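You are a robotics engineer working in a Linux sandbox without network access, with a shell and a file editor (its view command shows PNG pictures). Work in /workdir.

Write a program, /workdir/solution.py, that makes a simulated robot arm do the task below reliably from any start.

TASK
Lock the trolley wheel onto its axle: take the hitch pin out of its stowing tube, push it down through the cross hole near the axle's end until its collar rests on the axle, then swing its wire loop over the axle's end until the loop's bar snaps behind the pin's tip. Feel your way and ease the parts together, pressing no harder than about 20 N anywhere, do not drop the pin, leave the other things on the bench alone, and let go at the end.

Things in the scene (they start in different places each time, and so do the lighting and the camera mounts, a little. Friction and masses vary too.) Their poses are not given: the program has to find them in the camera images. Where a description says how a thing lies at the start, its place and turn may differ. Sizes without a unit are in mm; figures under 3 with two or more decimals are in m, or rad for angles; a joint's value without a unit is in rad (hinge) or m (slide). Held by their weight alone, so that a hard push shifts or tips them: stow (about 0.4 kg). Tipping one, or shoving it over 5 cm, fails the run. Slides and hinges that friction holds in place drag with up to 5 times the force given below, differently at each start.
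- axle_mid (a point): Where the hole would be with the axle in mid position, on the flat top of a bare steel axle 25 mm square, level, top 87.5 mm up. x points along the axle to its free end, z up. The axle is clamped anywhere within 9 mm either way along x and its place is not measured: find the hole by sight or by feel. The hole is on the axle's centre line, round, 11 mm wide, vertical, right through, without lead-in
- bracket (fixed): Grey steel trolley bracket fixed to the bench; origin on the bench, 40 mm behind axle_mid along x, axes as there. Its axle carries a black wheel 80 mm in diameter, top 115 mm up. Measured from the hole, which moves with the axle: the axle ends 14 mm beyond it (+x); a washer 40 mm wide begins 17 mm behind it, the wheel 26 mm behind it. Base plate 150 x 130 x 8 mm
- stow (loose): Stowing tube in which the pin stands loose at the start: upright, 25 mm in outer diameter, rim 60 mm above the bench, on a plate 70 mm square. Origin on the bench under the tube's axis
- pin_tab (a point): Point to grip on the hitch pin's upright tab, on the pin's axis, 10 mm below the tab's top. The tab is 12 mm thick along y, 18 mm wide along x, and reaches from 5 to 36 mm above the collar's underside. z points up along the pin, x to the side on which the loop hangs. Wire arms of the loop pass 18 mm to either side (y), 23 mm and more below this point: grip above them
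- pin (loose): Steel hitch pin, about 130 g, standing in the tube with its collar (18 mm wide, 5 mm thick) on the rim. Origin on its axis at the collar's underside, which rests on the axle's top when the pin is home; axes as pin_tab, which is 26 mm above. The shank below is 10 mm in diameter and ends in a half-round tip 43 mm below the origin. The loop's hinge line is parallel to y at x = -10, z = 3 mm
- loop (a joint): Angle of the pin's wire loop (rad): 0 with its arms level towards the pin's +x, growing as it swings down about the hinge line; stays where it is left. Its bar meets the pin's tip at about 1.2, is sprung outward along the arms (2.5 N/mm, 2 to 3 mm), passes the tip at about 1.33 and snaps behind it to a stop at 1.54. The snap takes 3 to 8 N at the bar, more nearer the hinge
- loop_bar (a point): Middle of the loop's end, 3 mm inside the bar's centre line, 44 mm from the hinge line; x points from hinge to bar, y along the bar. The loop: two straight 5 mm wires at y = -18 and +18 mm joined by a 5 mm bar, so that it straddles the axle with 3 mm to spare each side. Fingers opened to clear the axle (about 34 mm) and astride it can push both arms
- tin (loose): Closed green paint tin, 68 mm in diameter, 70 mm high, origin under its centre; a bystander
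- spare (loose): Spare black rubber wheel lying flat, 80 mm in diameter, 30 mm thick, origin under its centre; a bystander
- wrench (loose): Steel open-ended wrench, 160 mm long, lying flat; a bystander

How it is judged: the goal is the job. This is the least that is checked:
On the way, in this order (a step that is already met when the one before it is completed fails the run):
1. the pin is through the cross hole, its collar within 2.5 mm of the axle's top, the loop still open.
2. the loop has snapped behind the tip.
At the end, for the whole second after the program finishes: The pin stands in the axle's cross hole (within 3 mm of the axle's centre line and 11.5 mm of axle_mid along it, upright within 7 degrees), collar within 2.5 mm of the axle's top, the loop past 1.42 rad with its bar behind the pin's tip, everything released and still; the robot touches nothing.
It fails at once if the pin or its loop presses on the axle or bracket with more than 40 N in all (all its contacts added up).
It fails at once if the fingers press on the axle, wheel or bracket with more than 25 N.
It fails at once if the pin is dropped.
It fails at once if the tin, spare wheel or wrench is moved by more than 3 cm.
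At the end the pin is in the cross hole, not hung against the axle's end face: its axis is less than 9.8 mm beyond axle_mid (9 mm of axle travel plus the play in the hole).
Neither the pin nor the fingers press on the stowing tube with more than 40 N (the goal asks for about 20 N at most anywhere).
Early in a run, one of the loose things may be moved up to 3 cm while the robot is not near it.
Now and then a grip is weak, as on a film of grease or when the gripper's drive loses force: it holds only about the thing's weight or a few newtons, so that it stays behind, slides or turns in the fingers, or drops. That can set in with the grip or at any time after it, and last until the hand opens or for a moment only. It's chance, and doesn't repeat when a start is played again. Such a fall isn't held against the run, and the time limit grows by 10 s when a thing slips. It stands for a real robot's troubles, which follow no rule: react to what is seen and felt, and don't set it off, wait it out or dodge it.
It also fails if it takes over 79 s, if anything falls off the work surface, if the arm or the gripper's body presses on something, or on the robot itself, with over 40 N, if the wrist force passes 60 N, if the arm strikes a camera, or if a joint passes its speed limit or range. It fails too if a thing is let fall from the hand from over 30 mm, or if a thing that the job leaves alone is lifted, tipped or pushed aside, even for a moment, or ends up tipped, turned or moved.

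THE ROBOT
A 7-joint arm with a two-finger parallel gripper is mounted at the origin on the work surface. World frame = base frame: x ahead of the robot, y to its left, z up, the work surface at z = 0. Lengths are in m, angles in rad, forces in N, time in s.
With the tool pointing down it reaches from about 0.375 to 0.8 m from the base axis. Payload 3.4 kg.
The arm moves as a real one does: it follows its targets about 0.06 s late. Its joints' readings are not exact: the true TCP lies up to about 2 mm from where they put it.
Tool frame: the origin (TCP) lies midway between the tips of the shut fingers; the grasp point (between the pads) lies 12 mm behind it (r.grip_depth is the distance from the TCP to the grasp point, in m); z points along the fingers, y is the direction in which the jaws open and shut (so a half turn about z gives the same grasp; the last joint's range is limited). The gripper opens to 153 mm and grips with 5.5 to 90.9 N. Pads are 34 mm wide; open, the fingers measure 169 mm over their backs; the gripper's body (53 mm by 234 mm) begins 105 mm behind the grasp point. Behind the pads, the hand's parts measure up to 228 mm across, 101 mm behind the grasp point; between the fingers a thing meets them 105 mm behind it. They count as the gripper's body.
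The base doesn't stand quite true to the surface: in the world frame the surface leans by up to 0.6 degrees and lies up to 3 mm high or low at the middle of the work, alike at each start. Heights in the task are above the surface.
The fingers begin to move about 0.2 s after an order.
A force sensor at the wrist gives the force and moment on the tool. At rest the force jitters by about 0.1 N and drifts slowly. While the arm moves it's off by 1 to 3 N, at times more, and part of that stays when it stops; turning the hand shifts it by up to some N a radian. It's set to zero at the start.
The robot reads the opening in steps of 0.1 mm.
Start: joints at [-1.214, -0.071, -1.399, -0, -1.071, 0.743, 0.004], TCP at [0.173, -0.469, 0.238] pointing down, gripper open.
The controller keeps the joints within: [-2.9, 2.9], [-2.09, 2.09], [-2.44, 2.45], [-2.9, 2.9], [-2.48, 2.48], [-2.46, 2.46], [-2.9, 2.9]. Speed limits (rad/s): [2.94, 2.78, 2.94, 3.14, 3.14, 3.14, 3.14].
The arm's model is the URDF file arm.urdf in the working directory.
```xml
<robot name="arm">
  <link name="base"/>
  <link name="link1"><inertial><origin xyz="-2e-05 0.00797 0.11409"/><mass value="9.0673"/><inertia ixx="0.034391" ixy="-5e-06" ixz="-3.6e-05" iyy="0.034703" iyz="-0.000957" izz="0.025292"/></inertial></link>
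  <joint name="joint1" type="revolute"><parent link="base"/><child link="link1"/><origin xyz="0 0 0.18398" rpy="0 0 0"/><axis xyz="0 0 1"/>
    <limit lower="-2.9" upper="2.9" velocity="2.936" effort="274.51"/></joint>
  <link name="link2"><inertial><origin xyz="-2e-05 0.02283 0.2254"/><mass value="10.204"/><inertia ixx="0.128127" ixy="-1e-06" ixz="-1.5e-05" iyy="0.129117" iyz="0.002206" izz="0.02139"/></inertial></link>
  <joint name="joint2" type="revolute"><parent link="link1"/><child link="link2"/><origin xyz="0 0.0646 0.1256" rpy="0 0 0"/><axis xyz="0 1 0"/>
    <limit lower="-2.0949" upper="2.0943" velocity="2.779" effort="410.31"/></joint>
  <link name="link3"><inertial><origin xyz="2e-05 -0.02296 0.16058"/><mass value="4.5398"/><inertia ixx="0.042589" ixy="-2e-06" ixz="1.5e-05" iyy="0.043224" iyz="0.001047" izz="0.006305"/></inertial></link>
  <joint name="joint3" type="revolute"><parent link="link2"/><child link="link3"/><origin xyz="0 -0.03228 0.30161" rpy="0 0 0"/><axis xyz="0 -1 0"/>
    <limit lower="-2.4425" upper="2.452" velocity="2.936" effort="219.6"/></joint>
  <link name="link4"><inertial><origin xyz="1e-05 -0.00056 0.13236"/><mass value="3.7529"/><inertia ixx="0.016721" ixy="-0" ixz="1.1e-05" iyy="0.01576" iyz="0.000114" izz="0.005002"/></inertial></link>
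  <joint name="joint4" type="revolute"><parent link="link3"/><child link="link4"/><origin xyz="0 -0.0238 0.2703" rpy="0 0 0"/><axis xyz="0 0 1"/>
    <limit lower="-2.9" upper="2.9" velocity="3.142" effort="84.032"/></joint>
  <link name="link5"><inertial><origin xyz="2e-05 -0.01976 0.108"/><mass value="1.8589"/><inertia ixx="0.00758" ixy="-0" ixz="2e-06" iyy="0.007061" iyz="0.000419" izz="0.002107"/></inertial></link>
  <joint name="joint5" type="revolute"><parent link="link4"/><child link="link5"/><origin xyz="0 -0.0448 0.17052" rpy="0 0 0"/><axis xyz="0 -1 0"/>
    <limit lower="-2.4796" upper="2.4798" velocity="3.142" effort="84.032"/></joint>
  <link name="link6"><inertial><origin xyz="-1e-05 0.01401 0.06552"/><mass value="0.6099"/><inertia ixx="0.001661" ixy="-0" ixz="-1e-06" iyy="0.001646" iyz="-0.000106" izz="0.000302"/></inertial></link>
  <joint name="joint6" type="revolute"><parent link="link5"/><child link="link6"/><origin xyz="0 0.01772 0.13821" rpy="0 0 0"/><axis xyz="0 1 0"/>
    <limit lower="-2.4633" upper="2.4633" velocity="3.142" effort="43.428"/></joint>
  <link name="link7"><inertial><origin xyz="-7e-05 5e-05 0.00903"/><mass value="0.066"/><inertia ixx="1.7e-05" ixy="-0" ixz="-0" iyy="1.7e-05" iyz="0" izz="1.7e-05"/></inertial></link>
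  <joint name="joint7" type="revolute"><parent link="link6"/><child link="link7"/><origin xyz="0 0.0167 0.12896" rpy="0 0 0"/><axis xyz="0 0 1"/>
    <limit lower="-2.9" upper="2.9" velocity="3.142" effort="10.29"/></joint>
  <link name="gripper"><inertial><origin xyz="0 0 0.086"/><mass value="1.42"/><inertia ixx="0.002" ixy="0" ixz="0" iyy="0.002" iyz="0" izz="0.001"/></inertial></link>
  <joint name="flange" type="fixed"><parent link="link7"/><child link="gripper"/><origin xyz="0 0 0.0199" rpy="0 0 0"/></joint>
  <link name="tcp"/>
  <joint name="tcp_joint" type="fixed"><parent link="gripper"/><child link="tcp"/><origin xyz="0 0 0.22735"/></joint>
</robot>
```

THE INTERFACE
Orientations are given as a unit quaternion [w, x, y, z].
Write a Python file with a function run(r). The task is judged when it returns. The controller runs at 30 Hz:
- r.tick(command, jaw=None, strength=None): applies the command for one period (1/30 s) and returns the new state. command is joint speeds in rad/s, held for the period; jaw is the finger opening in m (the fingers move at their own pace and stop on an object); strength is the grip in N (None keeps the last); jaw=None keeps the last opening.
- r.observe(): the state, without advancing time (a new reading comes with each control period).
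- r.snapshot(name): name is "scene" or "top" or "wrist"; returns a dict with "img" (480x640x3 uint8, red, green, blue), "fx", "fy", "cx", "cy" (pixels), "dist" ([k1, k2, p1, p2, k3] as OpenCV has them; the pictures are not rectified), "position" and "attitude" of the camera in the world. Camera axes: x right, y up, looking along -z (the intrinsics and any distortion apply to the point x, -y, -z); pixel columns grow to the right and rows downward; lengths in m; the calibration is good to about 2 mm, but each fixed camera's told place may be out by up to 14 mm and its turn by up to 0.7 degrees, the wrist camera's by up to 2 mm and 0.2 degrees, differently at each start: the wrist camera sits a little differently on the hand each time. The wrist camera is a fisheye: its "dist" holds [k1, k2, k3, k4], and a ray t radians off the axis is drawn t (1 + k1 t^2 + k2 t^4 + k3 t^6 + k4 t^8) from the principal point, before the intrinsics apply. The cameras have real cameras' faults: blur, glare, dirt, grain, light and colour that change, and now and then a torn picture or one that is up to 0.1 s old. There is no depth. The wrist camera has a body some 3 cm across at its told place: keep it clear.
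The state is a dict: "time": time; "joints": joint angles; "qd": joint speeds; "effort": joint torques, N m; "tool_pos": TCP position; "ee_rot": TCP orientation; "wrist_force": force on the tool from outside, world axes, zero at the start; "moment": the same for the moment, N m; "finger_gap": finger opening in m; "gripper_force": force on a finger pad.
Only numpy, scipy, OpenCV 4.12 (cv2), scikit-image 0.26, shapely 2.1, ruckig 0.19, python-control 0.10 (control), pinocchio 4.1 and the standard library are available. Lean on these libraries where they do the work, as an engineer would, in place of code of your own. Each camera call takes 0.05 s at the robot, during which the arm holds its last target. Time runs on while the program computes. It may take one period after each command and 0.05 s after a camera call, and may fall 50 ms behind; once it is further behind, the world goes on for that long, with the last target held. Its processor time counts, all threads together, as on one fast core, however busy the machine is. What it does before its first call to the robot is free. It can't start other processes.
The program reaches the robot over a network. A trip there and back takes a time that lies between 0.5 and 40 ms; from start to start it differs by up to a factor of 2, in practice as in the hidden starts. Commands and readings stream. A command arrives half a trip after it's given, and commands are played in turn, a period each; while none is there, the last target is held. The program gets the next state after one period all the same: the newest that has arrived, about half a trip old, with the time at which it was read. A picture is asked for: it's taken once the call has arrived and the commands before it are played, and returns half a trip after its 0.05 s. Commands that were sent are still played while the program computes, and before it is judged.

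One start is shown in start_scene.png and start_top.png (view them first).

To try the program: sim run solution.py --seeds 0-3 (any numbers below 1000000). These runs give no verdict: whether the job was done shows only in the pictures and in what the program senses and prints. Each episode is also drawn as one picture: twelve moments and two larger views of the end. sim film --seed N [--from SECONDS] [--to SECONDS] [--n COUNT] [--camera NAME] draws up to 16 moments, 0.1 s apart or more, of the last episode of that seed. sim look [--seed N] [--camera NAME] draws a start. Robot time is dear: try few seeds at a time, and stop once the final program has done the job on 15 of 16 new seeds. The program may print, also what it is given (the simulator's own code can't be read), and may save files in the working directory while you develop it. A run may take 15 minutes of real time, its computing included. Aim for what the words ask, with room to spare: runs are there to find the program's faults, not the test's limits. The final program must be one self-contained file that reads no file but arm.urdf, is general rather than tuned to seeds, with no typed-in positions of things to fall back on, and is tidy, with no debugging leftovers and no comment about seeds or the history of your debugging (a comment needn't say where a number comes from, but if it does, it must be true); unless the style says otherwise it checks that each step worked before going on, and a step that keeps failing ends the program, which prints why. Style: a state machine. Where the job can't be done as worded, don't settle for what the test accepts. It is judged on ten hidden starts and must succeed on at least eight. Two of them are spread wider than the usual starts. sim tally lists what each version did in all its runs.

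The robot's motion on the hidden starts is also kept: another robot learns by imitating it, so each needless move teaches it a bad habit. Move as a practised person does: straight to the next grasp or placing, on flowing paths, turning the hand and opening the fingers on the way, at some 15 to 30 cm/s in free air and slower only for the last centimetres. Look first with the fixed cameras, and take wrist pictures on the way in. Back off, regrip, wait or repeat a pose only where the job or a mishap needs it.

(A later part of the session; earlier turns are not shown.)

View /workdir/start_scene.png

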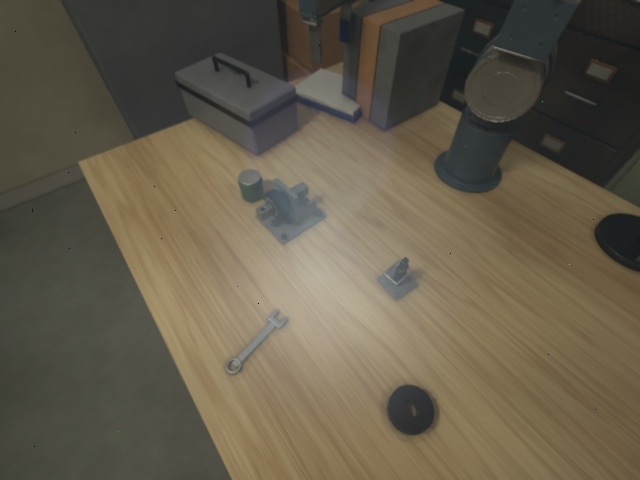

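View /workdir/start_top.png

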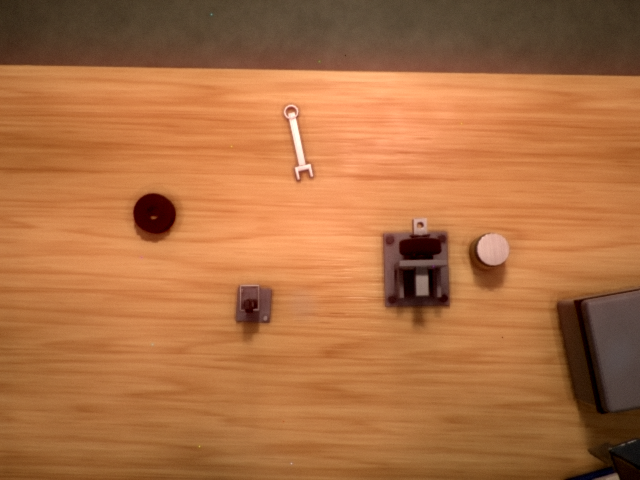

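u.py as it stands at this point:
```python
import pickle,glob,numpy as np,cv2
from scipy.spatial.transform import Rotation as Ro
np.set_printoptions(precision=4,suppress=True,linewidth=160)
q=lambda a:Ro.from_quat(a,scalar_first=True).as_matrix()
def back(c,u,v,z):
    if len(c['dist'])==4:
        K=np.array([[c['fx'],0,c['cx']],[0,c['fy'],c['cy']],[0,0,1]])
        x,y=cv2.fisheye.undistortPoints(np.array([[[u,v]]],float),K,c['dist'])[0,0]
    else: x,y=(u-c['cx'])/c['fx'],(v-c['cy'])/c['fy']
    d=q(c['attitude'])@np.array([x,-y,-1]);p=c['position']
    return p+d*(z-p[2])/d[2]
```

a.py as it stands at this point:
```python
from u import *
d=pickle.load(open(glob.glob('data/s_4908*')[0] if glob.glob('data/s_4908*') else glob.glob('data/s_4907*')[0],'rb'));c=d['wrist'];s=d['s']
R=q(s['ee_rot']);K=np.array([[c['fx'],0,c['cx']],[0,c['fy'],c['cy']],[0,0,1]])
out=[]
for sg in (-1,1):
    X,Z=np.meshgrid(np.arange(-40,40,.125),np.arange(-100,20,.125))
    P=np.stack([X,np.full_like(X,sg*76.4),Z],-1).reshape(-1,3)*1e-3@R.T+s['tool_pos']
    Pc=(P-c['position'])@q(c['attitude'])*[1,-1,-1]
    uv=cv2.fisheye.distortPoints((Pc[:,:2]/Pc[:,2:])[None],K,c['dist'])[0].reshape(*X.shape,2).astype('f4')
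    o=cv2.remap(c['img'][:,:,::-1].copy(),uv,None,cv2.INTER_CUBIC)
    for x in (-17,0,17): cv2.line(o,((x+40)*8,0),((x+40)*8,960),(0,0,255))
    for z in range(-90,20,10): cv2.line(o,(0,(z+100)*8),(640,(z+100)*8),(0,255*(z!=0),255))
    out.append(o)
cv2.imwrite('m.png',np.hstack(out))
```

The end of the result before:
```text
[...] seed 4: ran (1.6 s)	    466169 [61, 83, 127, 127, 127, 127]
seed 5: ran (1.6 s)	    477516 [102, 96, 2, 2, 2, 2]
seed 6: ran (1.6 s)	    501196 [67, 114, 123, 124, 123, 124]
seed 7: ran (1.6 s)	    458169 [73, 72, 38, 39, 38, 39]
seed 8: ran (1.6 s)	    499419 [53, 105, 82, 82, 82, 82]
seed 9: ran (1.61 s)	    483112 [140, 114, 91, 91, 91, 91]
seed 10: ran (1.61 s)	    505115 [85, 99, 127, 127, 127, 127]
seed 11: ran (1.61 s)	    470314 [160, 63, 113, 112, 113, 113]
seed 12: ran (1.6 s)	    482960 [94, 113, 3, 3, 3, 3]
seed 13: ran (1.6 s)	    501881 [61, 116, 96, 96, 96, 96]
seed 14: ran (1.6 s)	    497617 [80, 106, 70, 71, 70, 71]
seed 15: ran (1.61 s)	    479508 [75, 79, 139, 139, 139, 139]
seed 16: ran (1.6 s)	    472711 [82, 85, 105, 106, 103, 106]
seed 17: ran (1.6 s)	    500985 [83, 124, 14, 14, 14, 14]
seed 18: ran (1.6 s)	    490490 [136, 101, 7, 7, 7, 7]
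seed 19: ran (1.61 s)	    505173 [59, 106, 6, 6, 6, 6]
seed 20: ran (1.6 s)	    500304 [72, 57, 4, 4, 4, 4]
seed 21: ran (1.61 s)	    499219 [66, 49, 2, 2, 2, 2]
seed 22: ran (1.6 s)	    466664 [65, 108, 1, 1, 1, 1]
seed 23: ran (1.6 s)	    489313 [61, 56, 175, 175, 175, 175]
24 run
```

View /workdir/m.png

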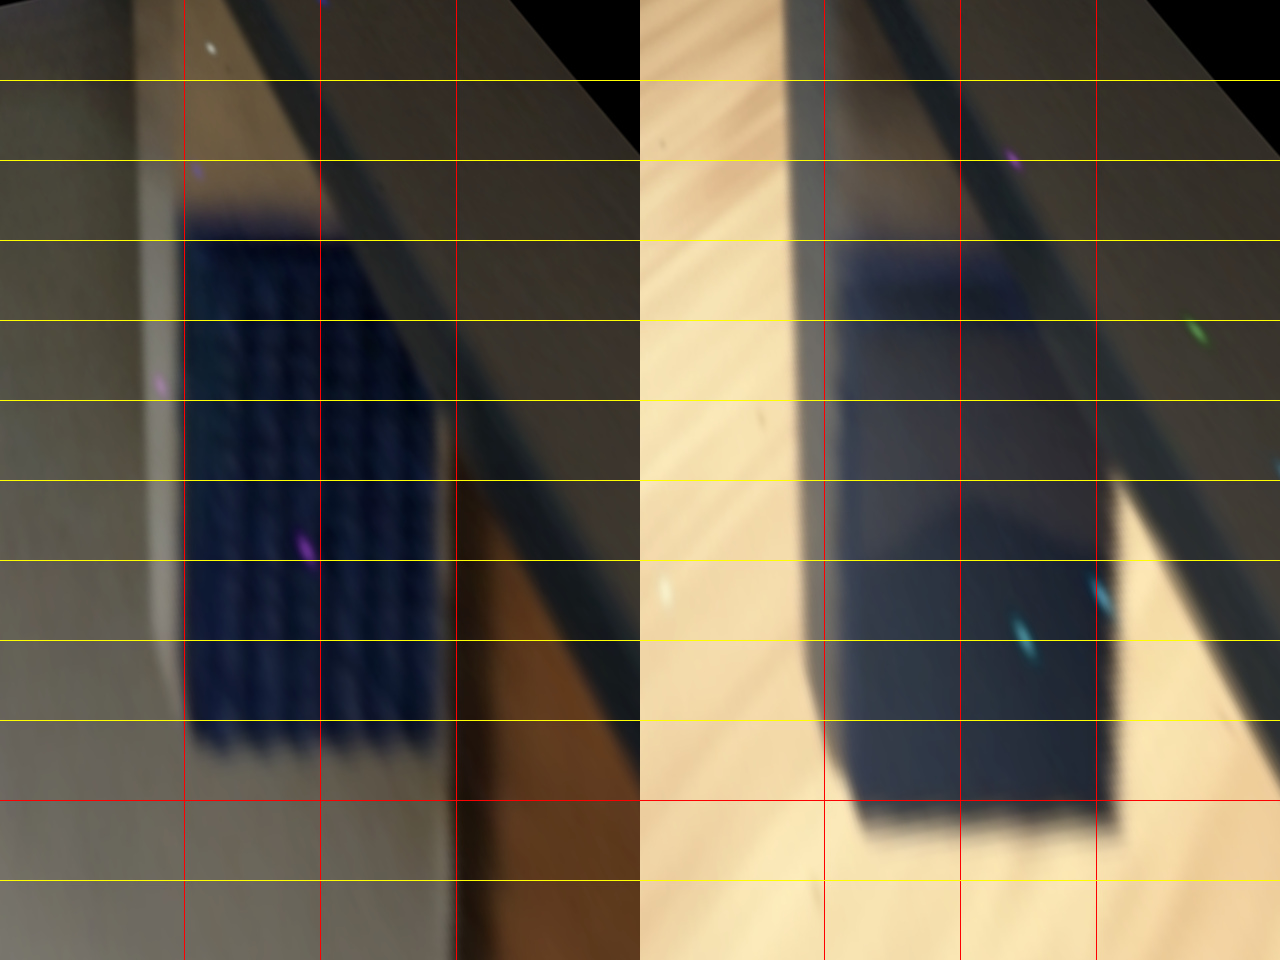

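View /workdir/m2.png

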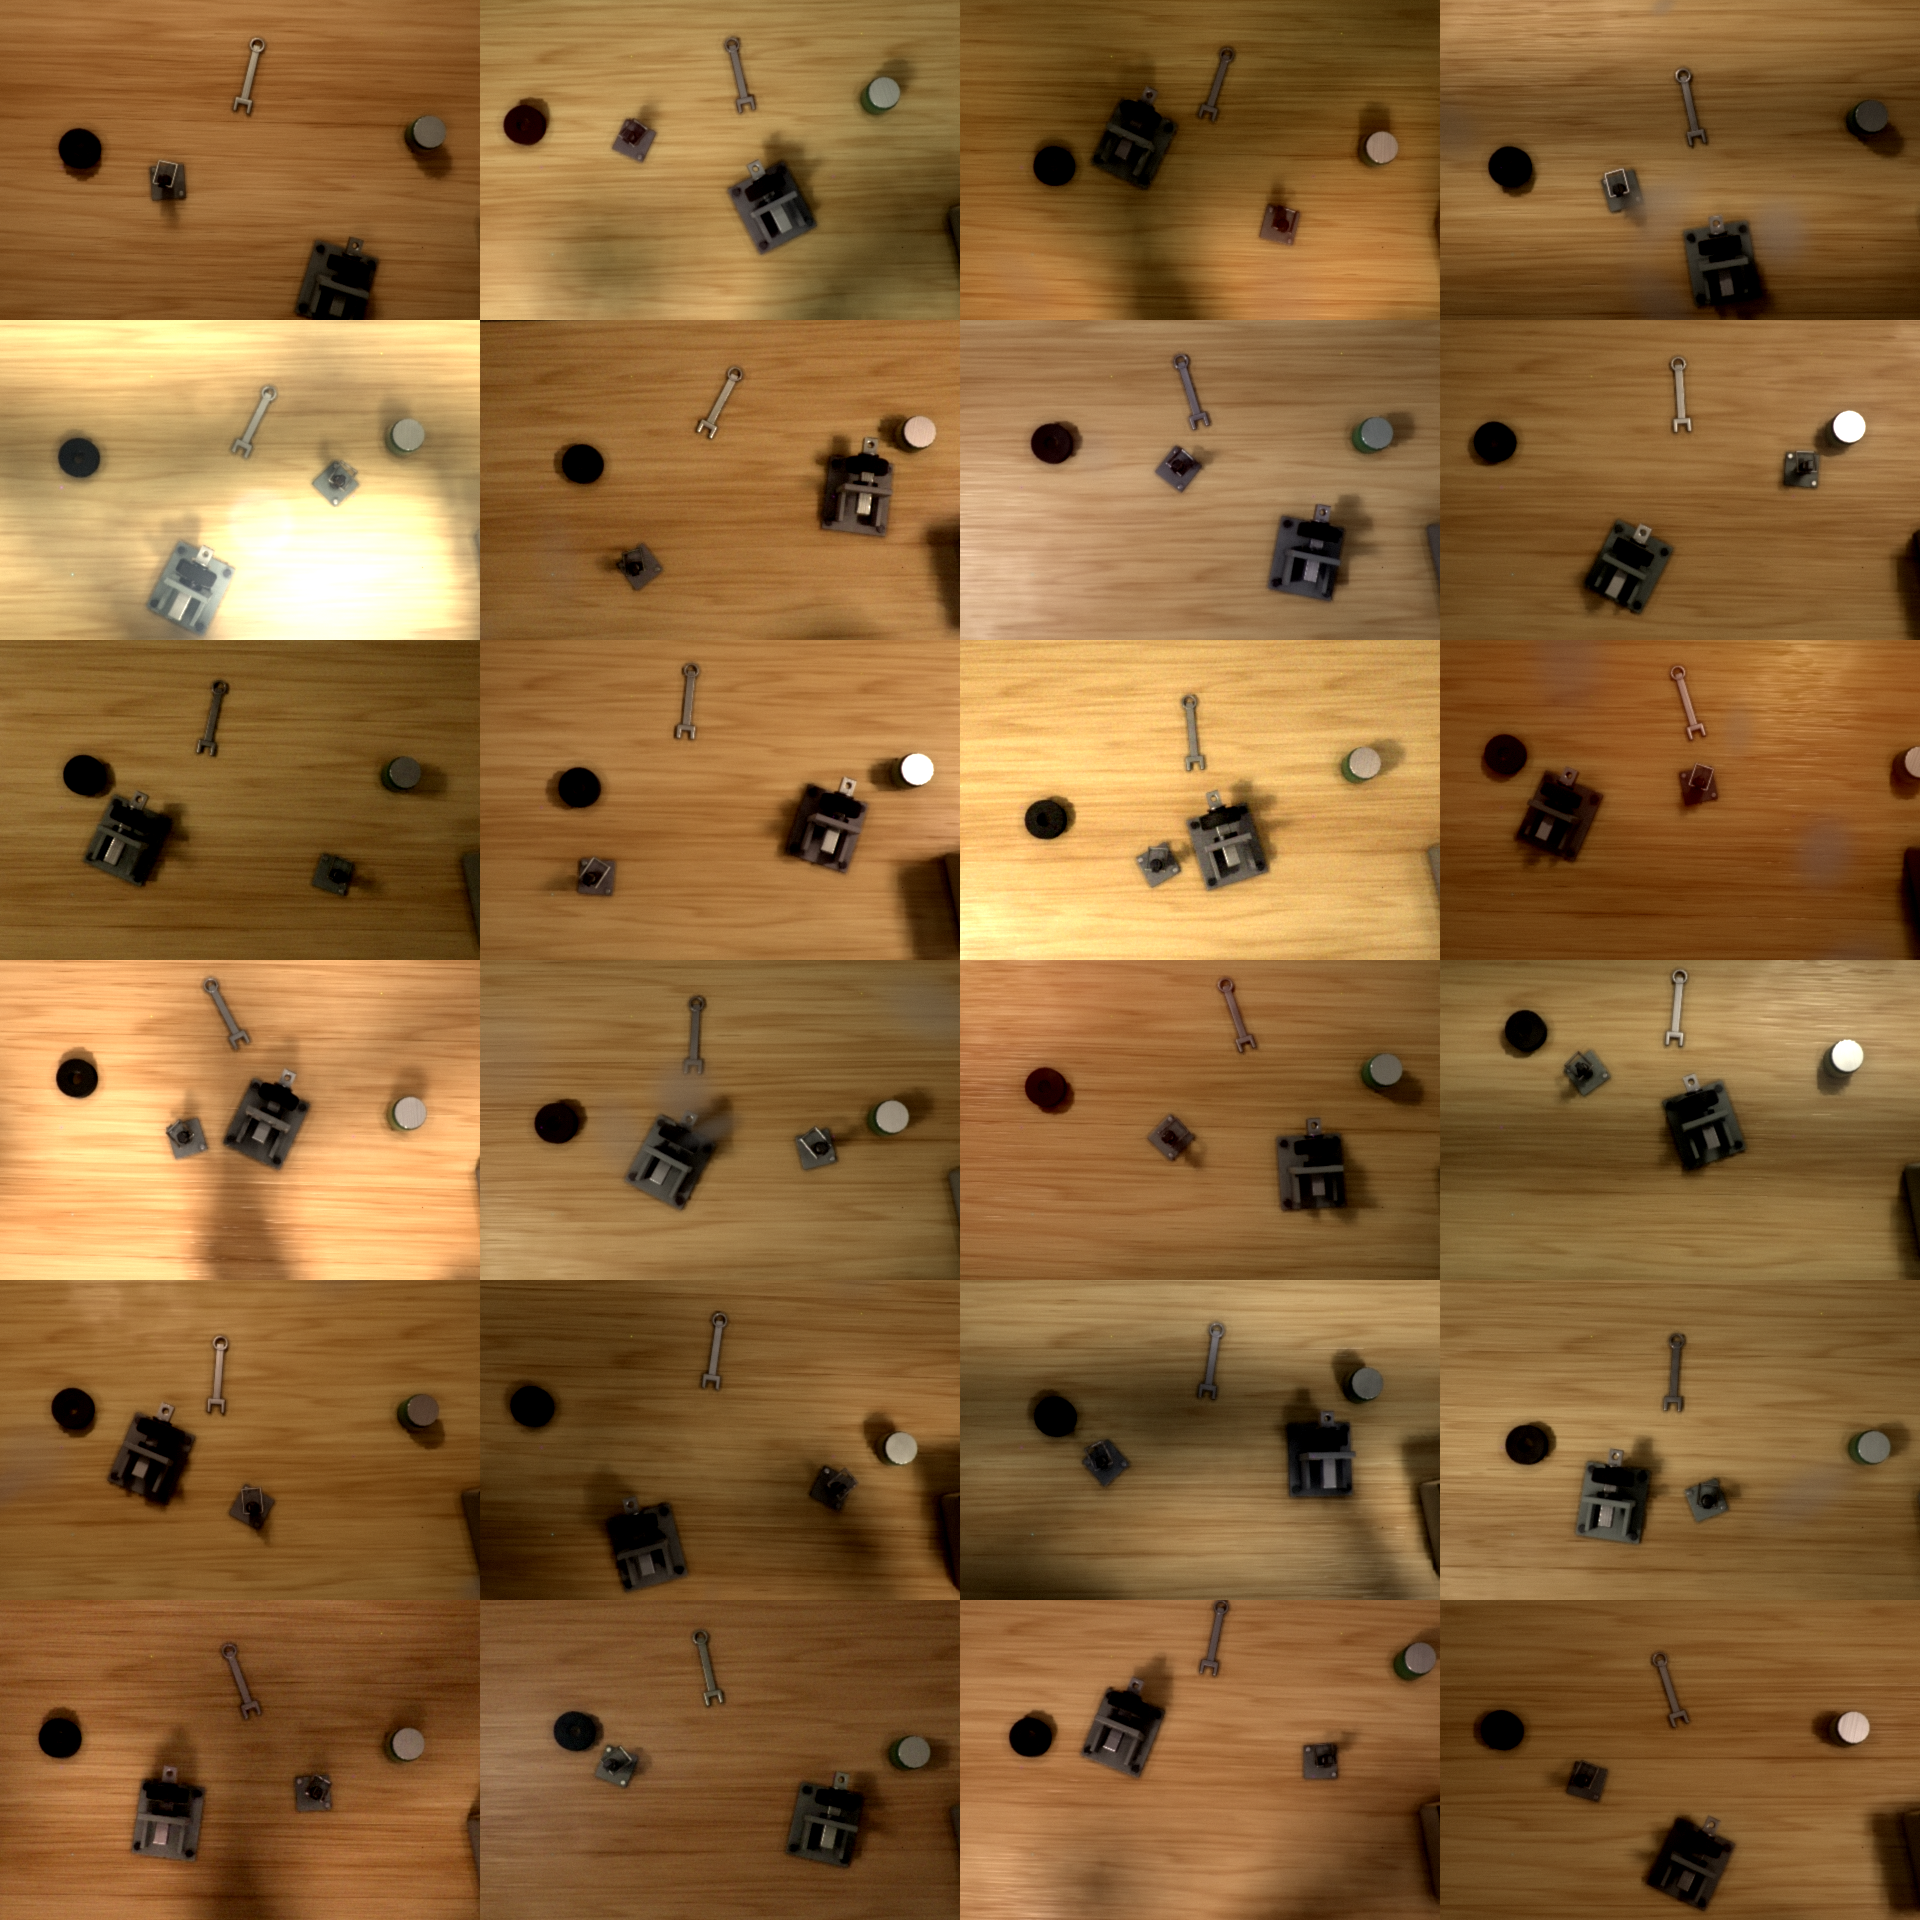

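```bash
cd /workdir; cat > vis.py <<'E'
import itertools
import cv2
import numpy as np
from numpy.lib.stride_tricks import sliding_window_view
from scipy.spatial.transform import Rotation

MM = 1e-3
cv2.setNumThreads(1)

def rotation(quat):
    return Rotation.from_quat(quat, scalar_first=True).as_matrix()

def polyline(corners, z, step):
    """Edge samples (point, tangent) along a level chain of corners."""
    rows = []
    for a, b in itertools.pairwise(np.array(corners, float)):
        length = np.linalg.norm(b - a)
        n = max(1, round(length / step))
        rows += [[[*(a + (b - a) * (i + 0.5) / n) * MM, z * MM], [*(b - a) / length, 0]] for i in range(n)]
    return np.array(rows)

def rectangle(x0, x1, half_y, z, step):
    return polyline([(x0, -half_y), (x1, -half_y), (x1, half_y), (x0, half_y), (x0, -half_y)], z, step)

def circle(x, y, radius, z, n):
    return np.array([[[(x + radius * np.cos(a)) * MM, (y + radius * np.sin(a)) * MM, z * MM],
                      [-np.sin(a), np.cos(a), 0]] for a in np.arange(n) * 2 * np.pi / n])

def placed(model, poses):
    """The model's samples in the world, for each pose (x, y, z, yaw)."""
    poses = np.atleast_2d(poses)
    turns = Rotation.from_euler("z", poses[:, 3:4]).as_matrix()
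    out = (model.reshape(-1, 3) @ turns.transpose(0, 2, 1)).reshape(len(poses), -1, 2, 3)
    out[:, :, 0] += poses[:, None, :3]
    return out

class View:
    def __init__(self, shot, blur=1.0, knee=0.05):
        self.position, self.axes = np.array(shot["position"]), rotation(shot["attitude"]) * [1, -1, -1]
        self.focal, self.centre = np.array([shot["fx"], shot["fy"]]), np.array([shot["cx"], shot["cy"]])
        self.K = np.array([[shot["fx"], 0, shot["cx"]], [0, shot["fy"], shot["cy"]], [0, 0, 1]])
        self.dist = np.array(shot["dist"], float)
        img = cv2.medianBlur(shot["img"], 3)
        floor = 0.15 * img[:340:8, ::8].mean() + 1
        img = cv2.LUT(img, np.log(np.arange(256) + floor).astype(np.float32))
        img = cv2.transform(img, np.float32([[.33, .34, .33], [1.0, 0, -1.0], [-.5, 1, -.5]]))
        img = cv2.GaussianBlur(img, (0, 0), blur)
        gx, gy = (cv2.Sobel(img, -1, *d, scale=1 / 8) for d in ((1, 0), (0, 1)))
        xx, yy, xy = (cv2.transform(p, np.ones((1, 3), np.float32)) for p in (gx * gx, gy * gy, gx * gy))
        size = np.sqrt(xx + yy) + 1e-6
        gain = 1 / (size * (size + knee))
        self.edges = cv2.merge([(yy - xx) * gain, -2 * xy * gain])

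    def project(self, points):
        p = (points - self.position) @ self.axes
        flat = p[..., :2] / p[..., 2:]
        if len(self.dist) == 4:
            return cv2.fisheye.distortPoints(flat.reshape(1, -1, 2), self.K, self.dist).reshape(flat.shape)
        r2 = (flat ** 2).sum(-1, keepdims=True)
        return flat * (1 + self.dist[0] * r2 + self.dist[1] * r2 ** 2) * self.focal + self.centre

    def on_plane(self, pixel, z):
        undistort = cv2.fisheye.undistortPoints if len(self.dist) == 4 else cv2.undistortPoints
        ray = self.axes @ [*undistort(np.array([[pixel]], float), self.K, self.dist)[0, 0], 1]
        return self.position + ray * (z - self.position[2]) / ray[2]

    def drawn(self, samples):
        pixels = self.project(samples[..., 0, :])
        d = self.project(samples[..., 0, :] + MM * samples[..., 1, :]) - pixels
        angle = 2 * np.arctan2(d[..., 1], d[..., 0]).astype(np.float32)
        return pixels.astype(np.float32), np.stack([np.cos(angle), np.sin(angle)], -1)

    def score(self, samples):
        pixels, wanted = self.drawn(samples)
        return (cv2.remap(self.edges, pixels, None, cv2.INTER_LINEAR) * wanted).sum(-1).mean(-1)

    def sweep(self, model, place, yaws, reach, stride=2, count=1):
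        """Best poses of the model among the yaws and all shifts within `reach` (columns, rows) of `place`."""
        nx, ny = (int(n / stride) + 1 for n in reach)
        pixels, wanted = self.drawn(placed(model, [[*place, yaw] for yaw in yaws]))
        cells = np.rint(pixels / stride).astype(int)
        low = cells.min((0, 1))
        span = cells.max((0, 1)) - low + [2 * nx + 1, 2 * ny + 1]
        move = np.float32([[stride, 0, stride * (low[0] - nx)], [0, stride, stride * (low[1] - ny)]])
        smooth = cv2.GaussianBlur(self.edges, (0, 0), 0.4 * stride)
        crop = cv2.warpAffine(smooth, move, tuple(span), flags=cv2.WARP_INVERSE_MAP | cv2.INTER_NEAREST)
        windows = sliding_window_view(np.ascontiguousarray(crop.transpose(2, 0, 1)), (2 * ny + 1, 2 * nx + 1), (1, 2))
        maps = np.array([np.tensordot(w.T, windows[:, c[:, 1], c[:, 0]], 2) for c, w in zip(cells - low, wanted)])
        best = maps.max(0)
        anchor = np.array(place) + [0, 0, model[:, 0, 2].mean()]
        poses = []
        for _ in range(count):
            column, row = cv2.minMaxLoc(best)[3]
            spot = self.on_plane(self.project(anchor) + stride * np.array([column - nx, row - ny]), anchor[2])
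            poses.append(np.array([*spot[:2], place[2], yaws[maps[:, row, column].argmax()]]))
            cv2.circle(best, (column, row), 12 // stride, -1e3, -1)
        return poses

    def refine(self, model, pose, steps, rounds=4):
        """Climb to the best pose near by, with steps that halve; returns pose and score."""
        moves = np.array(list(itertools.product(*[(0, -s, s) if s else (0,) for s in steps])))
        for _ in range(5 * rounds):
            scores = self.score(placed(model, pose + moves))
            pose = pose + moves[scores.argmax()]
            if scores.argmax() == 0:
                moves, rounds = moves / 2, rounds - 1
                if not rounds:
                    break
        return pose, float(scores.max())
E
cat >> u.py <<'E'
def overlay(shot,view,items,half=60,zoom=4,c=None,gam=1):
    from vis import placed
    im=shot['img'][:,:,::-1].copy()
    if gam: im=np.clip(255*(im/max(np.percentile(im,99),1))**.7,0,255).astype('u1')
    px=[view.project((placed(m,p)[0] if p is not None else m)[:,0]) for m,p in items]
    c=np.rint(px[0].mean(0) if c is None else c)
    o=cv2.warpAffine(im,np.float32([[zoom,0,zoom*(half-c[0])],[0,zoom,zoom*(half-c[1])]]),(2*half*zoom,2*half*zoom),flags=cv2.INTER_CUBIC)
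    for p,col in zip(px,[(0,255,0),(0,0,255),(255,255,0),(255,0,255)]):
        for a in p: cv2.circle(o,tuple(np.rint((a-c+half)*zoom).astype(int)),1,col,-1)
    return o
def grid(t,n,f='m.png'):
    t=t+[t[0]*0]*(-len(t)%n);cv2.imwrite(f,np.vstack([np.hstack(t[i:i+n]) for i in range(0,len(t),n)]))
E
cat > a.py <<'E'
from u import *
from vis import *
import time
BASE=rectangle(-75,75,65,8,12)
UP=np.r_[polyline([(13,-45),(13,45)],120,10),polyline([(3,-45),(3,45)],120,10)]
AX=np.r_[polyline([(72,12.5),(92,12.5)],87.5,5),polyline([(72,-12.5),(92,-12.5)],87.5,5),polyline([(-10,12.5),(-35,12.5)],87.5,6),polyline([(-10,-12.5),(-35,-12.5)],87.5,6)]
BR=np.r_[BASE,UP,AX]
PL=rectangle(-35,35,35,5,7)
T=[]
for f in sorted(glob.glob('data/s_*')):
    d=pickle.load(open(f,'rb'));t=time.time();v=View(d['top']);t1=time.time()
    c=v.sweep(BASE,[.56,0,0],np.arange(-np.pi/2,np.pi/2,.13),(170,110),3,3)
    b=sorted([v.refine(BR,p+[0,0,0,k*np.pi/2],[.003,.003,0,.04],2) for p in c[:2] for k in range(4)],key=lambda a:-a[1]);t2=time.time()
    c=v.sweep(PL,[.56,0,0],np.arange(0,np.pi/2,.16),(190,110),2,8)
    s=sorted([v.refine(PL,p,[.002,.002,0,.06],2) for p in c if np.linalg.norm(p[:2]-b[0][0][:2])>.09],key=lambda a:-a[1]);t3=time.time()
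    print(f,b[0][0],np.round([x[1] for x in b[:3]],2),s[0][0],np.round([x[1] for x in s[:3]],2),np.diff([t,t1,t2,t3]))
    T+=[overlay(d['top'],v,[(BR,b[0][0])],60,2),overlay(d['top'],v,[(PL,s[0][0])],30,4)]
grid(T,8)
E
OMP_NUM_THREADS=1 python a.py
```

View /workdir/m.png

```text
data/s_458169.pkl [ 0.3403 -0.1754  0.     -0.2708] [0.68 0.46 0.3 ] [0.5354 0.1674 0.     0.13  ] [0.56 0.42 0.36] [0.0516 0.061  0.0499]
data/s_463473.pkl [ 0.4795 -0.0815  0.      0.4492] [0.69 0.36 0.36] [0.6237 0.1982 0.     1.12  ] [0.63 0.38] [0.0203 0.0624 0.0214]
data/s_466169.pkl [ 0.6161  0.1582  0.     -0.4208] [0.62 0.43 0.37] [ 0.4567 -0.1406  0.      1.34  ] [0.54 0.43] [0.0097 0.0539 0.0229]
data/s_466664.pkl [ 0.3705 -0.0639  0.      0.1592] [0.68 0.37 0.36] [0.5219 0.1339 0.     0.26  ] [0.46 0.4  0.39] [0.011  0.0594 0.026 ]
data/s_470314.pkl [ 0.3547  0.1228  0.     -0.4608] [0.51 0.28 0.25] [ 0.5663 -0.1734  0.      0.74  ] [0.54 0.36 0.28] [0.0094 0.0631 0.0257]
data/s_472711.pkl [ 0.5567 -0.2679  0.     -0.1408] [0.52 0.35 0.29] [0.4176 0.1778 0.     0.67  ] [0.6  0.43 0.37] [0.0107 0.0577 0.0221]
data/s_477516.pkl [ 0.4129 -0.2069  0.     -0.2308] [0.67 0.37 0.25] [0.5993 0.0447 0.     0.89  ] [0.62 0.47] [0.0092 0.0762 0.0353]
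data/s_479508.pkl [ 0.3959  0.1297  0.     -0.4408] [0.71 0.7  0.4 ] [ 0.5998 -0.2198  0.     -0.09  ] [0.6  0.38] [0.0119 0.0793 0.0232]
data/s_482006.pkl [ 0.5091  0.2299  0.     -0.4008] [0.62 0.59 0.33] [ 0.4491 -0.195   0.      1.25  ] [0.65 0.44 0.43] [0.0098 0.0849 0.0405]
data/s_482960.pkl [ 0.5254 -0.2071  0.     -0.3308] [0.69 0.47 0.39] [0.4313 0.2543 0.     1.47  ] [0.61 0.47 0.43] [0.0128 0.0832 0.028 ]
data/s_483112.pkl [ 0.5053 -0.0425  0.      0.2692] [0.58 0.36 0.3 ] [0.4744 0.0982 0.     0.45  ] [0.59 0.43 0.41] [0.0099 0.0576 0.0343]
data/s_489313.pkl [ 0.5312  0.2467  0.     -0.4008] [0.72 0.37 0.36] [ 0.5955 -0.0377  0.      0.22  ] [0.57 0.42] [0.0104 0.0581 0.0209]
data/s_490490.pkl [ 0.5575 -0.0243  0.     -0.4208] [0.57 0.38 0.25] [0.5275 0.1356 0.     0.35  ] [0.59 0.45 0.34] [0.011  0.0598 0.0246]
data/s_490779.pkl [ 0.5088  0.1009  0.     -0.5108] [0.58 0.36 0.35] [ 0.5314 -0.1909  0.      0.23  ] [0.57 0.47 0.42] [0.009  0.0695 0.0295]
data/s_494100.pkl [ 0.4654 -0.2086  0.      0.0992] [0.7  0.38 0.27] [0.5304 0.0793 0.     0.8   ] [0.58 0.44 0.41] [0.0089 0.0549 0.0281]
data/s_497617.pkl [ 0.5503 -0.0398  0.      0.3792] [0.7  0.4  0.33] [0.6503 0.2003 0.     0.67  ] [0.53 0.51 0.33] [0.0111 0.0556 0.0223]
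data/s_499219.pkl [ 0.573   0.1785  0.     -0.4208] [0.63 0.39 0.24] [ 0.4696 -0.0213  0.      1.06  ] [0.63 0.49 0.36] [0.0101 0.0585 0.0229]
data/s_499419.pkl [0.3644 0.1281 0.     0.2892] [0.66 0.39 0.28] [ 0.4898 -0.2418  0.      1.09  ] [0.61 0.4  0.39] [0.0095 0.0568 0.0245]
data/s_500304.pkl [ 0.5282 -0.2662  0.      0.0292] [0.68 0.42 0.31] [0.5228 0.1733 0.     0.74  ] [0.65 0.45 0.39] [0.0091 0.0565 0.0247]
data/s_500985.pkl [ 0.4323  0.1694  0.     -0.1408] [0.63 0.39 0.32] [ 0.4416 -0.0189  0.      0.38  ] [0.63 0.46 0.38] [0.0097 0.0576 0.0219]
data/s_501196.pkl [ 0.4626  0.1371  0.     -0.1208] [0.63 0.61 0.39] [ 0.523  -0.1564  0.      0.13  ] [0.61 0.44 0.39] [0.0113 0.0638 0.0225]
data/s_501881.pkl [ 0.4554 -0.1926  0.     -0.2308] [0.66 0.37 0.3 ] [0.5824 0.2311 0.     1.18  ] [0.57 0.46 0.39] [0.0129 0.0586 0.0253]
data/s_505115.pkl [ 0.6104  0.1578  0.     -0.3608] [0.58 0.35 0.32] [ 0.5635 -0.2489  0.      0.06  ] [0.67 0.43 0.35] [0.0093 0.0614 0.0228]
data/s_505173.pkl [ 0.3917 -0.0148  0.     -0.4408] [0.7  0.4  0.37] [0.5576 0.1976 0.     1.28  ] [0.66 0.38 0.37] [0.0091 0.0615 0.0269]
```

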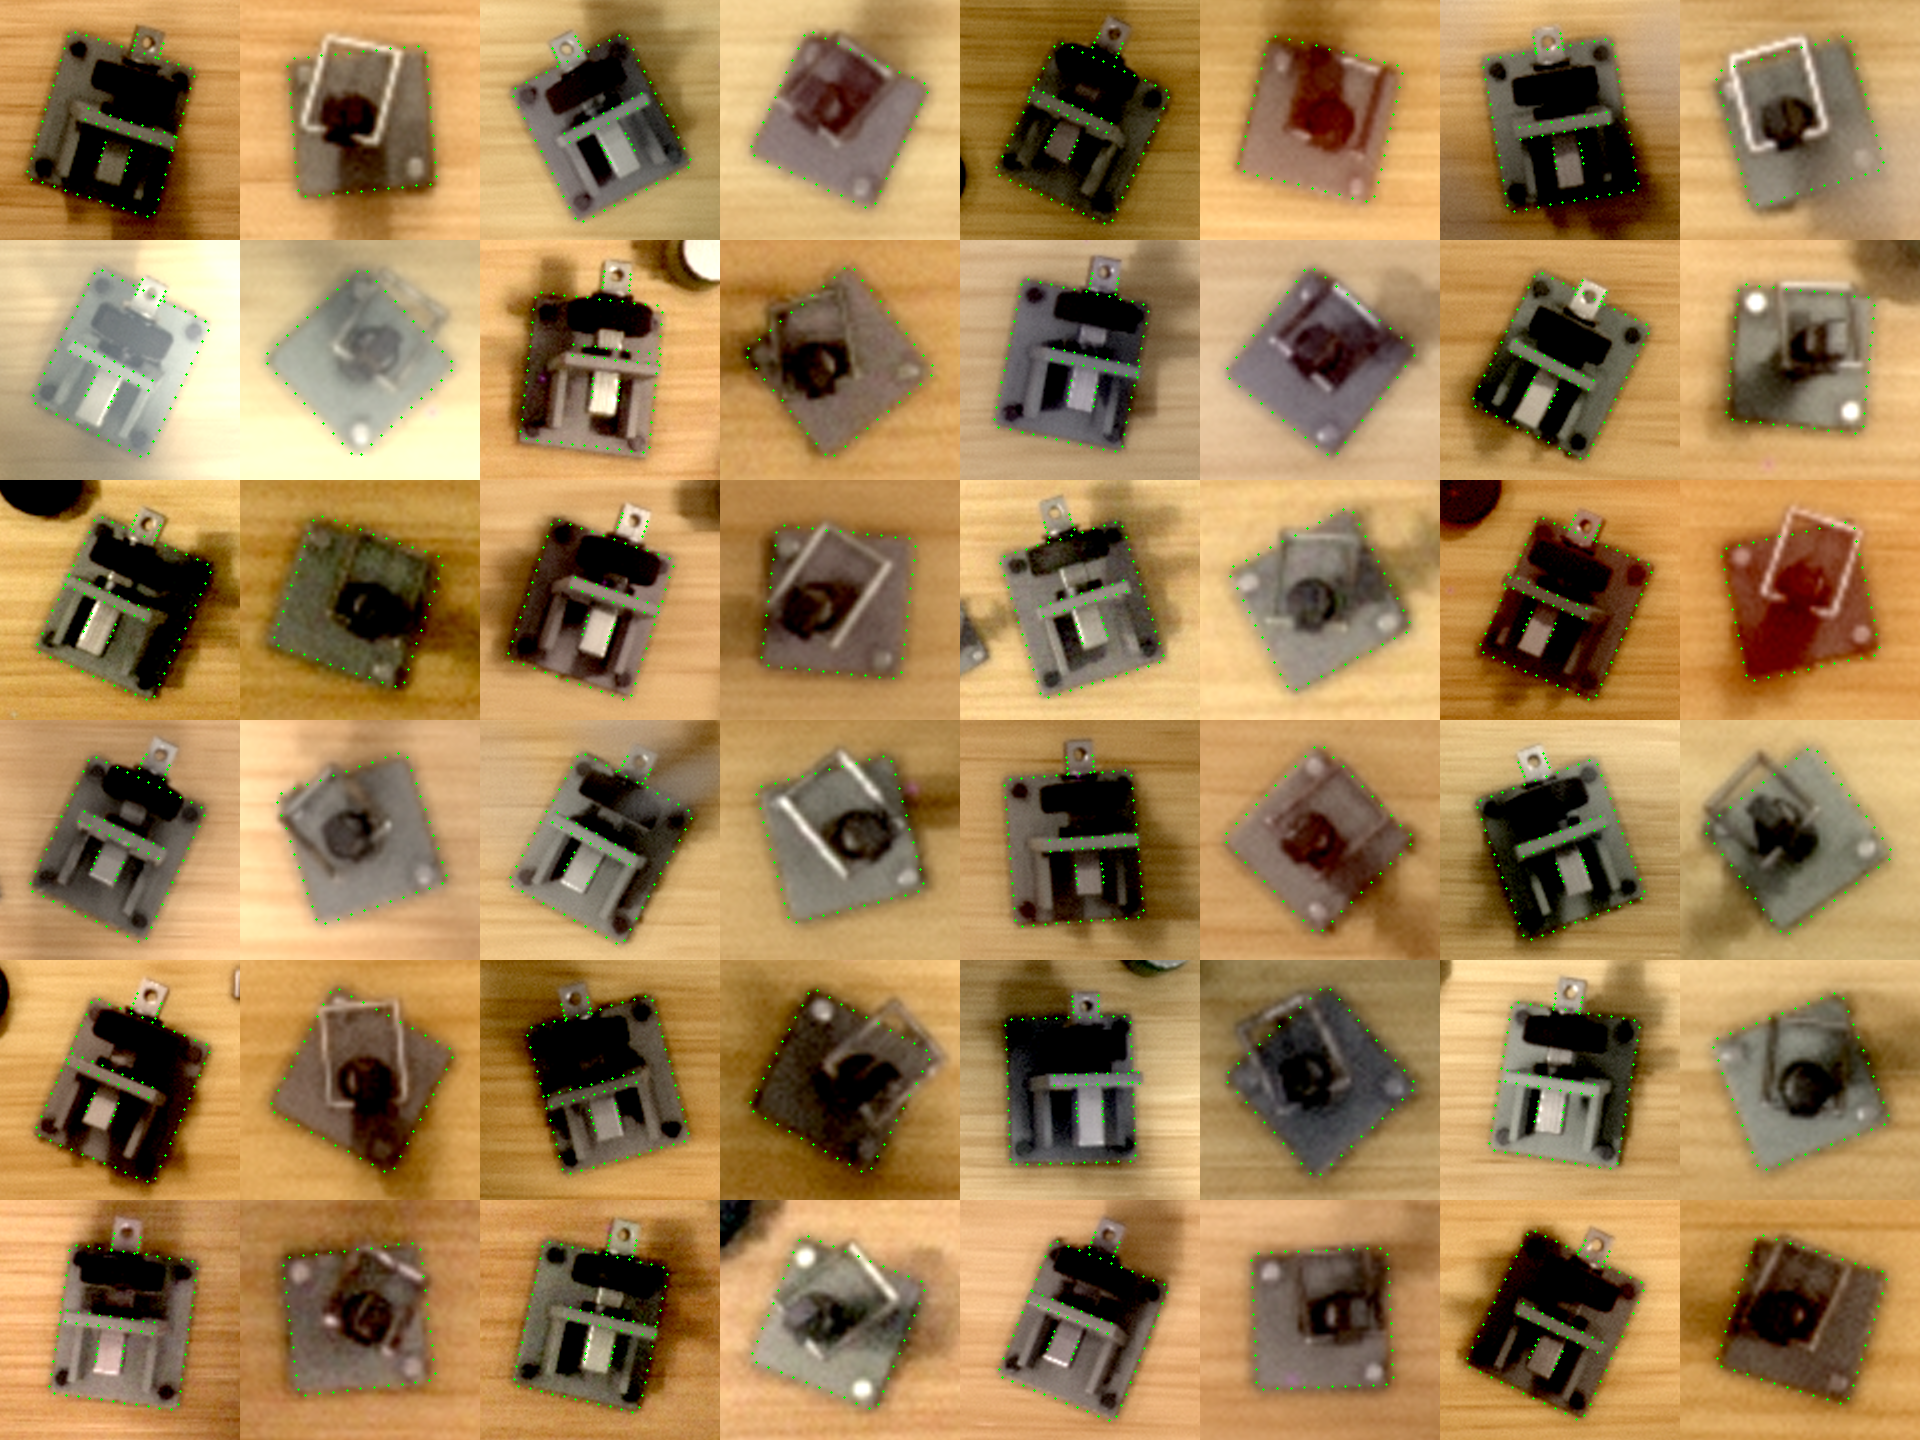

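```bash
cd /workdir; cat > rest.py <<'E'

RIM, AXLE_TOP = 60 * MM, 87.5 * MM
BASE_PLATE = rectangle(-160, -10, 65, 8, 12)
BRACKET = np.concatenate([BASE_PLATE, *(polyline([(x, -45), (x, 45)], 120, 10) for x in (-72, -82)),
    *(polyline([(a, y), (b, y)], 87.5, 5) for y in (-12.5, 12.5) for a, b in ((-13, 7), (-95, -120)))])
AXLE_END = np.concatenate([circle(0, 0, 5.5, 0, 24), polyline([(-10, -12.5), (14, -12.5), (14, 12.5), (-10, 12.5)], 0, 2.5)])
STOW_PLATE = rectangle(-35, 35, 35, 5, 7)

def loop_edges(inset):
    return polyline([(-8, -18 + inset), (37 - inset, -18 + inset), (37 - inset, 18 - inset), (-8, 18 - inset)], 3, 4)
PIN = np.concatenate([loop_edges(2), loop_edges(-2), rectangle(-9, 9, 6, 36, 3), circle(0, 0, 12.5, 0, 16)])
LOOP = np.concatenate([loop_edges(2), loop_edges(-2)])

import pinocchio
DT = 1 / 30
def turn(yaw):
    return Rotation.from_euler("z", yaw).as_matrix()

class Arm:
    def __init__(self, robot):
        self.robot = robot
        self.model = pinocchio.buildModelFromUrdf("arm.urdf")
        self.data, self.tcp = self.model.createData(), self.model.getFrameId("tcp")
        self.state = robot.observe()
        self.joints = np.array(self.state["joints"])
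        self.posture = self.joints.copy()
        axes = rotation(self.state["ee_rot"])
        self.goal = np.array([*self.state["tool_pos"], np.arctan2(-axes[1, 0], -axes[0, 0]), 0])
        self.pose = self.goal.copy()
        self.strokes, self.clock = [], 0.0
        self.jaw = self.strength = None
        self.forces = []

    def aim(self, goal, duration, ramp=None, bow=0):
        self.strokes.append((self.clock, duration, min(ramp or duration, duration / 2), goal - self.goal, bow))
        self.goal = np.array(goal, float)

    def step(self, shift=0):
        self.clock += DT
        self.goal = self.goal + shift
        self.strokes = [s for s in self.strokes if self.clock < s[0] + s[1]]
        self.pose = self.goal.copy()
        for start, duration, ramp, travel, bow in self.strokes:
            done = progress(self.clock - start, duration, ramp)
            self.pose += (done - 1) * travel + 4 * done * (1 - done) * bow
        wanted = Rotation.from_euler("ZY", self.pose[3:]).as_matrix() * [-1, 1, -1]
        q = self.joints.copy()
        for _ in range(3):
            J = pinocchio.computeFrameJacobian(self.model, self.data, q, self.tcp, pinocchio.LOCAL_WORLD_ALIGNED)
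            now = pinocchio.updateFramePlacement(self.model, self.data, self.tcp)
            error = np.r_[self.pose[:3] - now.translation, pinocchio.log3(wanted @ now.rotation.T)]
            q += J.T @ np.linalg.solve(J @ J.T + 1e-6 * np.eye(6), error)
        self.state = self.robot.tick((q - self.joints) / DT, self.jaw, self.strength)
        self.joints = q
        self.forces.append(np.array(self.state["wrist_force"]))

    def run(self, seconds):
        for _ in range(round(seconds / DT)):
            self.step()

    def left(self):
        return max([s[0] + s[1] - self.clock for s in self.strokes], default=0)

def progress(t, duration, ramp):
    def ramped(t):
        return t - ramp / 2 if t > ramp else (t - ramp / np.pi * np.sin(np.pi * t / ramp)) / 2
    return ramped(t) / (duration - ramp) if t < duration / 2 else 1 - ramped(duration - t) / (duration - ramp)

def run(r):
    np.set_printoptions(precision=4, suppress=True)
    mark = getattr(r, 'mark', print)
    a = Arm(r)
    v = View(r.snapshot("top"))
    c = v.sweep(BASE_PLATE + [[[.085, 0, 0], [0, 0, 0]]], [.56, 0, 0], np.arange(-np.pi/2, np.pi/2, .13), (170, 110), 3, 1)[0]
    b, sc = max([v.refine(BRACKET, np.r_[c[:3] + turn(y) @ [.085, 0, 0], y], [.003, .003, 0, .03], 3) for y in (c[3], c[3] + np.pi)], key=lambda a: a[1])
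    cs = v.sweep(STOW_PLATE, [.56, 0, 0], np.arange(0, np.pi/2, .16), (190, 110), 2, 8)
    s, ss = max([v.refine(STOW_PLATE, p, [.002, .002, 0, .06], 2) for p in cs if np.linalg.norm(p[:2] - c[:2]) > .09], key=lambda a: a[1])
    p = v.sweep(LOOP, [s[0], s[1], RIM], np.arange(-1.2, 1.2, .1), (1, 1), 1)[0]
    mark('top', b, sc, s, ss, p)
    def look(p, reach, yaws):
        v = View(r.snapshot("wrist"))
        if reach > 20:
            s = v.sweep(STOW_PLATE, [p[0], p[1], 0], np.arange(0, np.pi/2, .1), (reach, reach), 2)[0]
            p = np.r_[s[:2], RIM, p[3]]; reach = 6
        p = v.sweep(PIN, p[:3], yaws, (reach, reach), 1)[0]
        p, sc = v.refine(PIN, p, [.001, .001, 0, .03], 3)
        mark('pin', p, sc)
        return p
    goal = np.r_[p[:2], .17, p[3], 0]
    mid = (goal + a.goal)[:2] / 2
    bow = np.r_[mid / np.linalg.norm(mid) * max(0, .43 - np.linalg.norm(mid)), .025, 0, 0]
    a.jaw = .056
    a.aim(goal, np.linalg.norm((goal - a.goal)[:3]) / .3 + .6, .6, bow)
    a.run(a.left() - .3)
    p = look(p, 70, np.arange(-1.5, 1.5, .08))
    a.aim(np.r_[p[:2], .125, p[3], 0], .8); a.run(.75)
    p = look(p, 10, p[3] + np.arange(-.2, .2, .05))
    a.aim(np.r_[p[:2], a.goal[2], p[3], 0], .45); a.aim(np.r_[p[:2], RIM + .0145, p[3], 0], .8); a.jaw = .03
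    a.run(.65); a.jaw = 0; a.strength = 40; a.run(.65)
    mark('gripped', a.state['finger_gap'], a.state['gripper_force'])
    a.aim(np.r_[p[:2], .2, p[3], 0], 1.0); a.run(.6)
    r.snapshot('wrist')
    goal = np.r_[b[:2], .2, b[3], 0]
    a.aim(goal, np.linalg.norm((goal - a.goal)[:3]) / .25 + .6, .6)
    a.run(a.left() - .3)
    v = View(r.snapshot("wrist"))
    b = v.sweep(BRACKET, b[:3], [b[3]], (50, 50), 2)[0]
    b, sc = v.refine(BRACKET, b, [.001, .001, 0, 0], 2); mark('br', b, sc)
    h = v.sweep(AXLE_END, [b[0], b[1], AXLE_TOP], [b[3]], (18, 18), 1)[0]
    h, sc = v.refine(AXLE_END, h, [.001, .001, 0, 0], 3); mark('hole', h, sc)
    a.aim(np.r_[h[:2], .19, b[3], 0], .6); a.run(.7)
    v = View(r.snapshot("wrist"))
    h = v.sweep(AXLE_END, h[:3], [b[3]], (10, 10), 1)[0]
    h, sc = v.refine(AXLE_END, h, [.001, .001, 0, 0], 4); mark('hole', h, sc)
    tcp = np.array(a.state['tool_pos'])
    p, sc = v.refine(LOOP, np.r_[tcp - [0, 0, .0145], b[3]], [.001, .001, 0, .02], 4)
    R = turn(b[3]); off = R.T @ (p[:3] - tcp); mark('held', p, sc, off)
    xy = h[:2] - (R @ [0, off[1], 0])[:2]
    a.aim(np.r_[xy, a.goal[2], b[3], 0], .4)
    a.aim(np.r_[xy, AXLE_TOP + .0575 + .006, b[3], 0], .7); a.run(.6)
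    for i in range(6): a.step(np.r_[0, 0, -.010 * DT, 0, 0])
    zero = np.mean(a.forces[-3:], 0); n = 0
    for i in range(240):
        f = a.forces[-1] - zero; depth = AXLE_TOP + .0575 - a.pose[2]
        speed = .03 if .007 < depth < .036 else .008
        side = f[:2] * max(0, 1 - 1.0 / (np.linalg.norm(f[:2]) + 1e-9)) * .0015
        a.step(np.r_[side, -speed * np.clip(1 - f[2] / 6, -.5, 1), 0, 0] * DT)
        n += f[2] > 4.5
        if n > 8 and depth > .03: break
    mark('seated', depth, R.T @ (a.pose[:3] - np.r_[xy, 0]))
    if depth < .03: return
    a.jaw = .031; a.run(.4)
    from scipy.interpolate import CubicSpline
    org = np.r_[a.pose[:2], AXLE_TOP]
    def at(t, s=.037):
        tilt = .2 * max(t, 0)
        x = -.010 + s * np.cos(t) + .0025 * np.sin(t) + .017 * np.cos(tilt)
        z = .003 - s * np.sin(t) + .0025 * np.cos(t) - .017 * np.sin(tilt)
        return np.r_[org + R @ [x, 0, z], b[3], tilt]
    r.snapshot('wrist')
    a.aim(at(-.2, .03), .6); a.run(.6)
    t = -.2; zero = np.mean(a.forces[-3:], 0)
    mark('swing')
    while t < 1.68:
        t += (1.0 if t < 1.05 else .25) * DT
        a.step(at(t, min(.037, .032 + t * .01)) - a.goal)
        f = R.T @ (a.forces[-1] - zero)
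        if t > .9: mark('t', round(t, 3), f, quiet=True)
        if np.linalg.norm(f) > (7 if t > 1.45 else 18): break
    mark('end', t, f)
    a.aim(a.goal + np.r_[R @ [.03, 0, 0], 0, 0], .5); a.run(.3)
    a.aim(a.goal + np.r_[R @ [.0, 0, .09], 0, -.3], .8); a.run(.9)
    r.snapshot('wrist'); r.snapshot('scene')
E
cat > dbg_tail.py <<'E'

import pickle
_run = run
class _Rec:
    def __init__(s, r): s.r = r; s.L = []; s.S = []; s.M = []; s.grip_depth = r.grip_depth; s.last = None
    def observe(s): s.last = s.r.observe(); return s.last
    def tick(s, c, jaw=None, strength=None):
        s.last = s.r.tick(c, jaw, strength); s.L.append((np.array(c), jaw, s.last)); return s.last
    def snapshot(s, n):
        c = s.r.snapshot(n); s.S.append(dict(c, name=n, s=s.last, s2=s.r.observe())); return c
    def mark(s, *a, quiet=False):
        s.M.append((s.last['time'], len(s.S) - 1, a))
        if not quiet: print('%.2f' % s.last['time'], *a)
def run(r):
    rec = _Rec(r)
    try: _run(rec)
    finally:
        k = '%d' % abs(rec.S[0]['position'][0] * 1e6); print('key', k)
        pickle.dump((rec.S, rec.L, rec.M), open(f'data/r_{k}.pkl', 'wb'))
E
cat vis.py rest.py dbg_tail.py > dbg.py; sim run dbg.py --seeds 0-1
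```

```text
seed 0: ran (18.89 s)
  peaks (forces smoothed over 0.04 s; joint_speed as a share of its limit): {'wrist_N': 10.0, 'joint_speed': 0.5}
  printed:
    0.00 top [ 0.5829  0.0594  0.     -0.5008] 0.5891262292861938 [ 0.5314 -0.1909  0.      0.23  ] 0.572567343711853 [ 0.5333 -0.191   0.06    0.7   ]
    1.88 pin [ 0.5259 -0.1943  0.06    0.675 ] 0.4970228970050812
    2.67 pin [ 0.5263 -0.1946  0.06    0.675 ] 0.4883570969104767
    4.05 gripped 0.011772000000000001 39.899956583976746
    6.03 br [ 0.5788  0.0553  0.     -0.5008] 0.22377976775169373
    6.03 hole [ 0.5774  0.0564  0.0875 -0.5008] 0.43555015325546265
    6.78 hole [ 0.5776  0.0569  0.0875 -0.5008] 0.6568191051483154
    6.78 held [ 0.5764  0.0559  0.1754 -0.5183] 0.4407098889350891 [-0.0003 -0.0005 -0.0145]
    11.50 seated 0.04252767548038966 [ 0.0012 -0.0003  0.1025]
    12.55 swing
    16.28 end 1.6833333333333311 [ 6.9586 -1.2624  2.0811]
    key 490779
seed 1: stopped at 4.42 s: the force at the wrist passed 60 N (4.42 s)
  peaks (forces smoothed over 0.04 s; joint_speed as a share of its limit): {'wrist_N': 73.13, 'joint_speed': 0.99}
  printed:
    0.00 top [ 0.5559 -0.0446  0.      0.4417] 0.6981446743011475 [0.6237 0.1982 0.     1.12  ] 0.6349791288375854 [ 0.6199  0.2021  0.06   -0.7   ]
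    3.05 pin [0.6238 0.1762 0.06   1.155 ] 0.2807234823703766
    3.83 pin [0.6245 0.1853 0.06   1.1625] 0.24353791773319244
    key 463473
seed 0 drawn, picture: /workdir/pics/film_29_0.png
seed 1 drawn, picture: /workdir/pics/film_29_1.png
2 run
```

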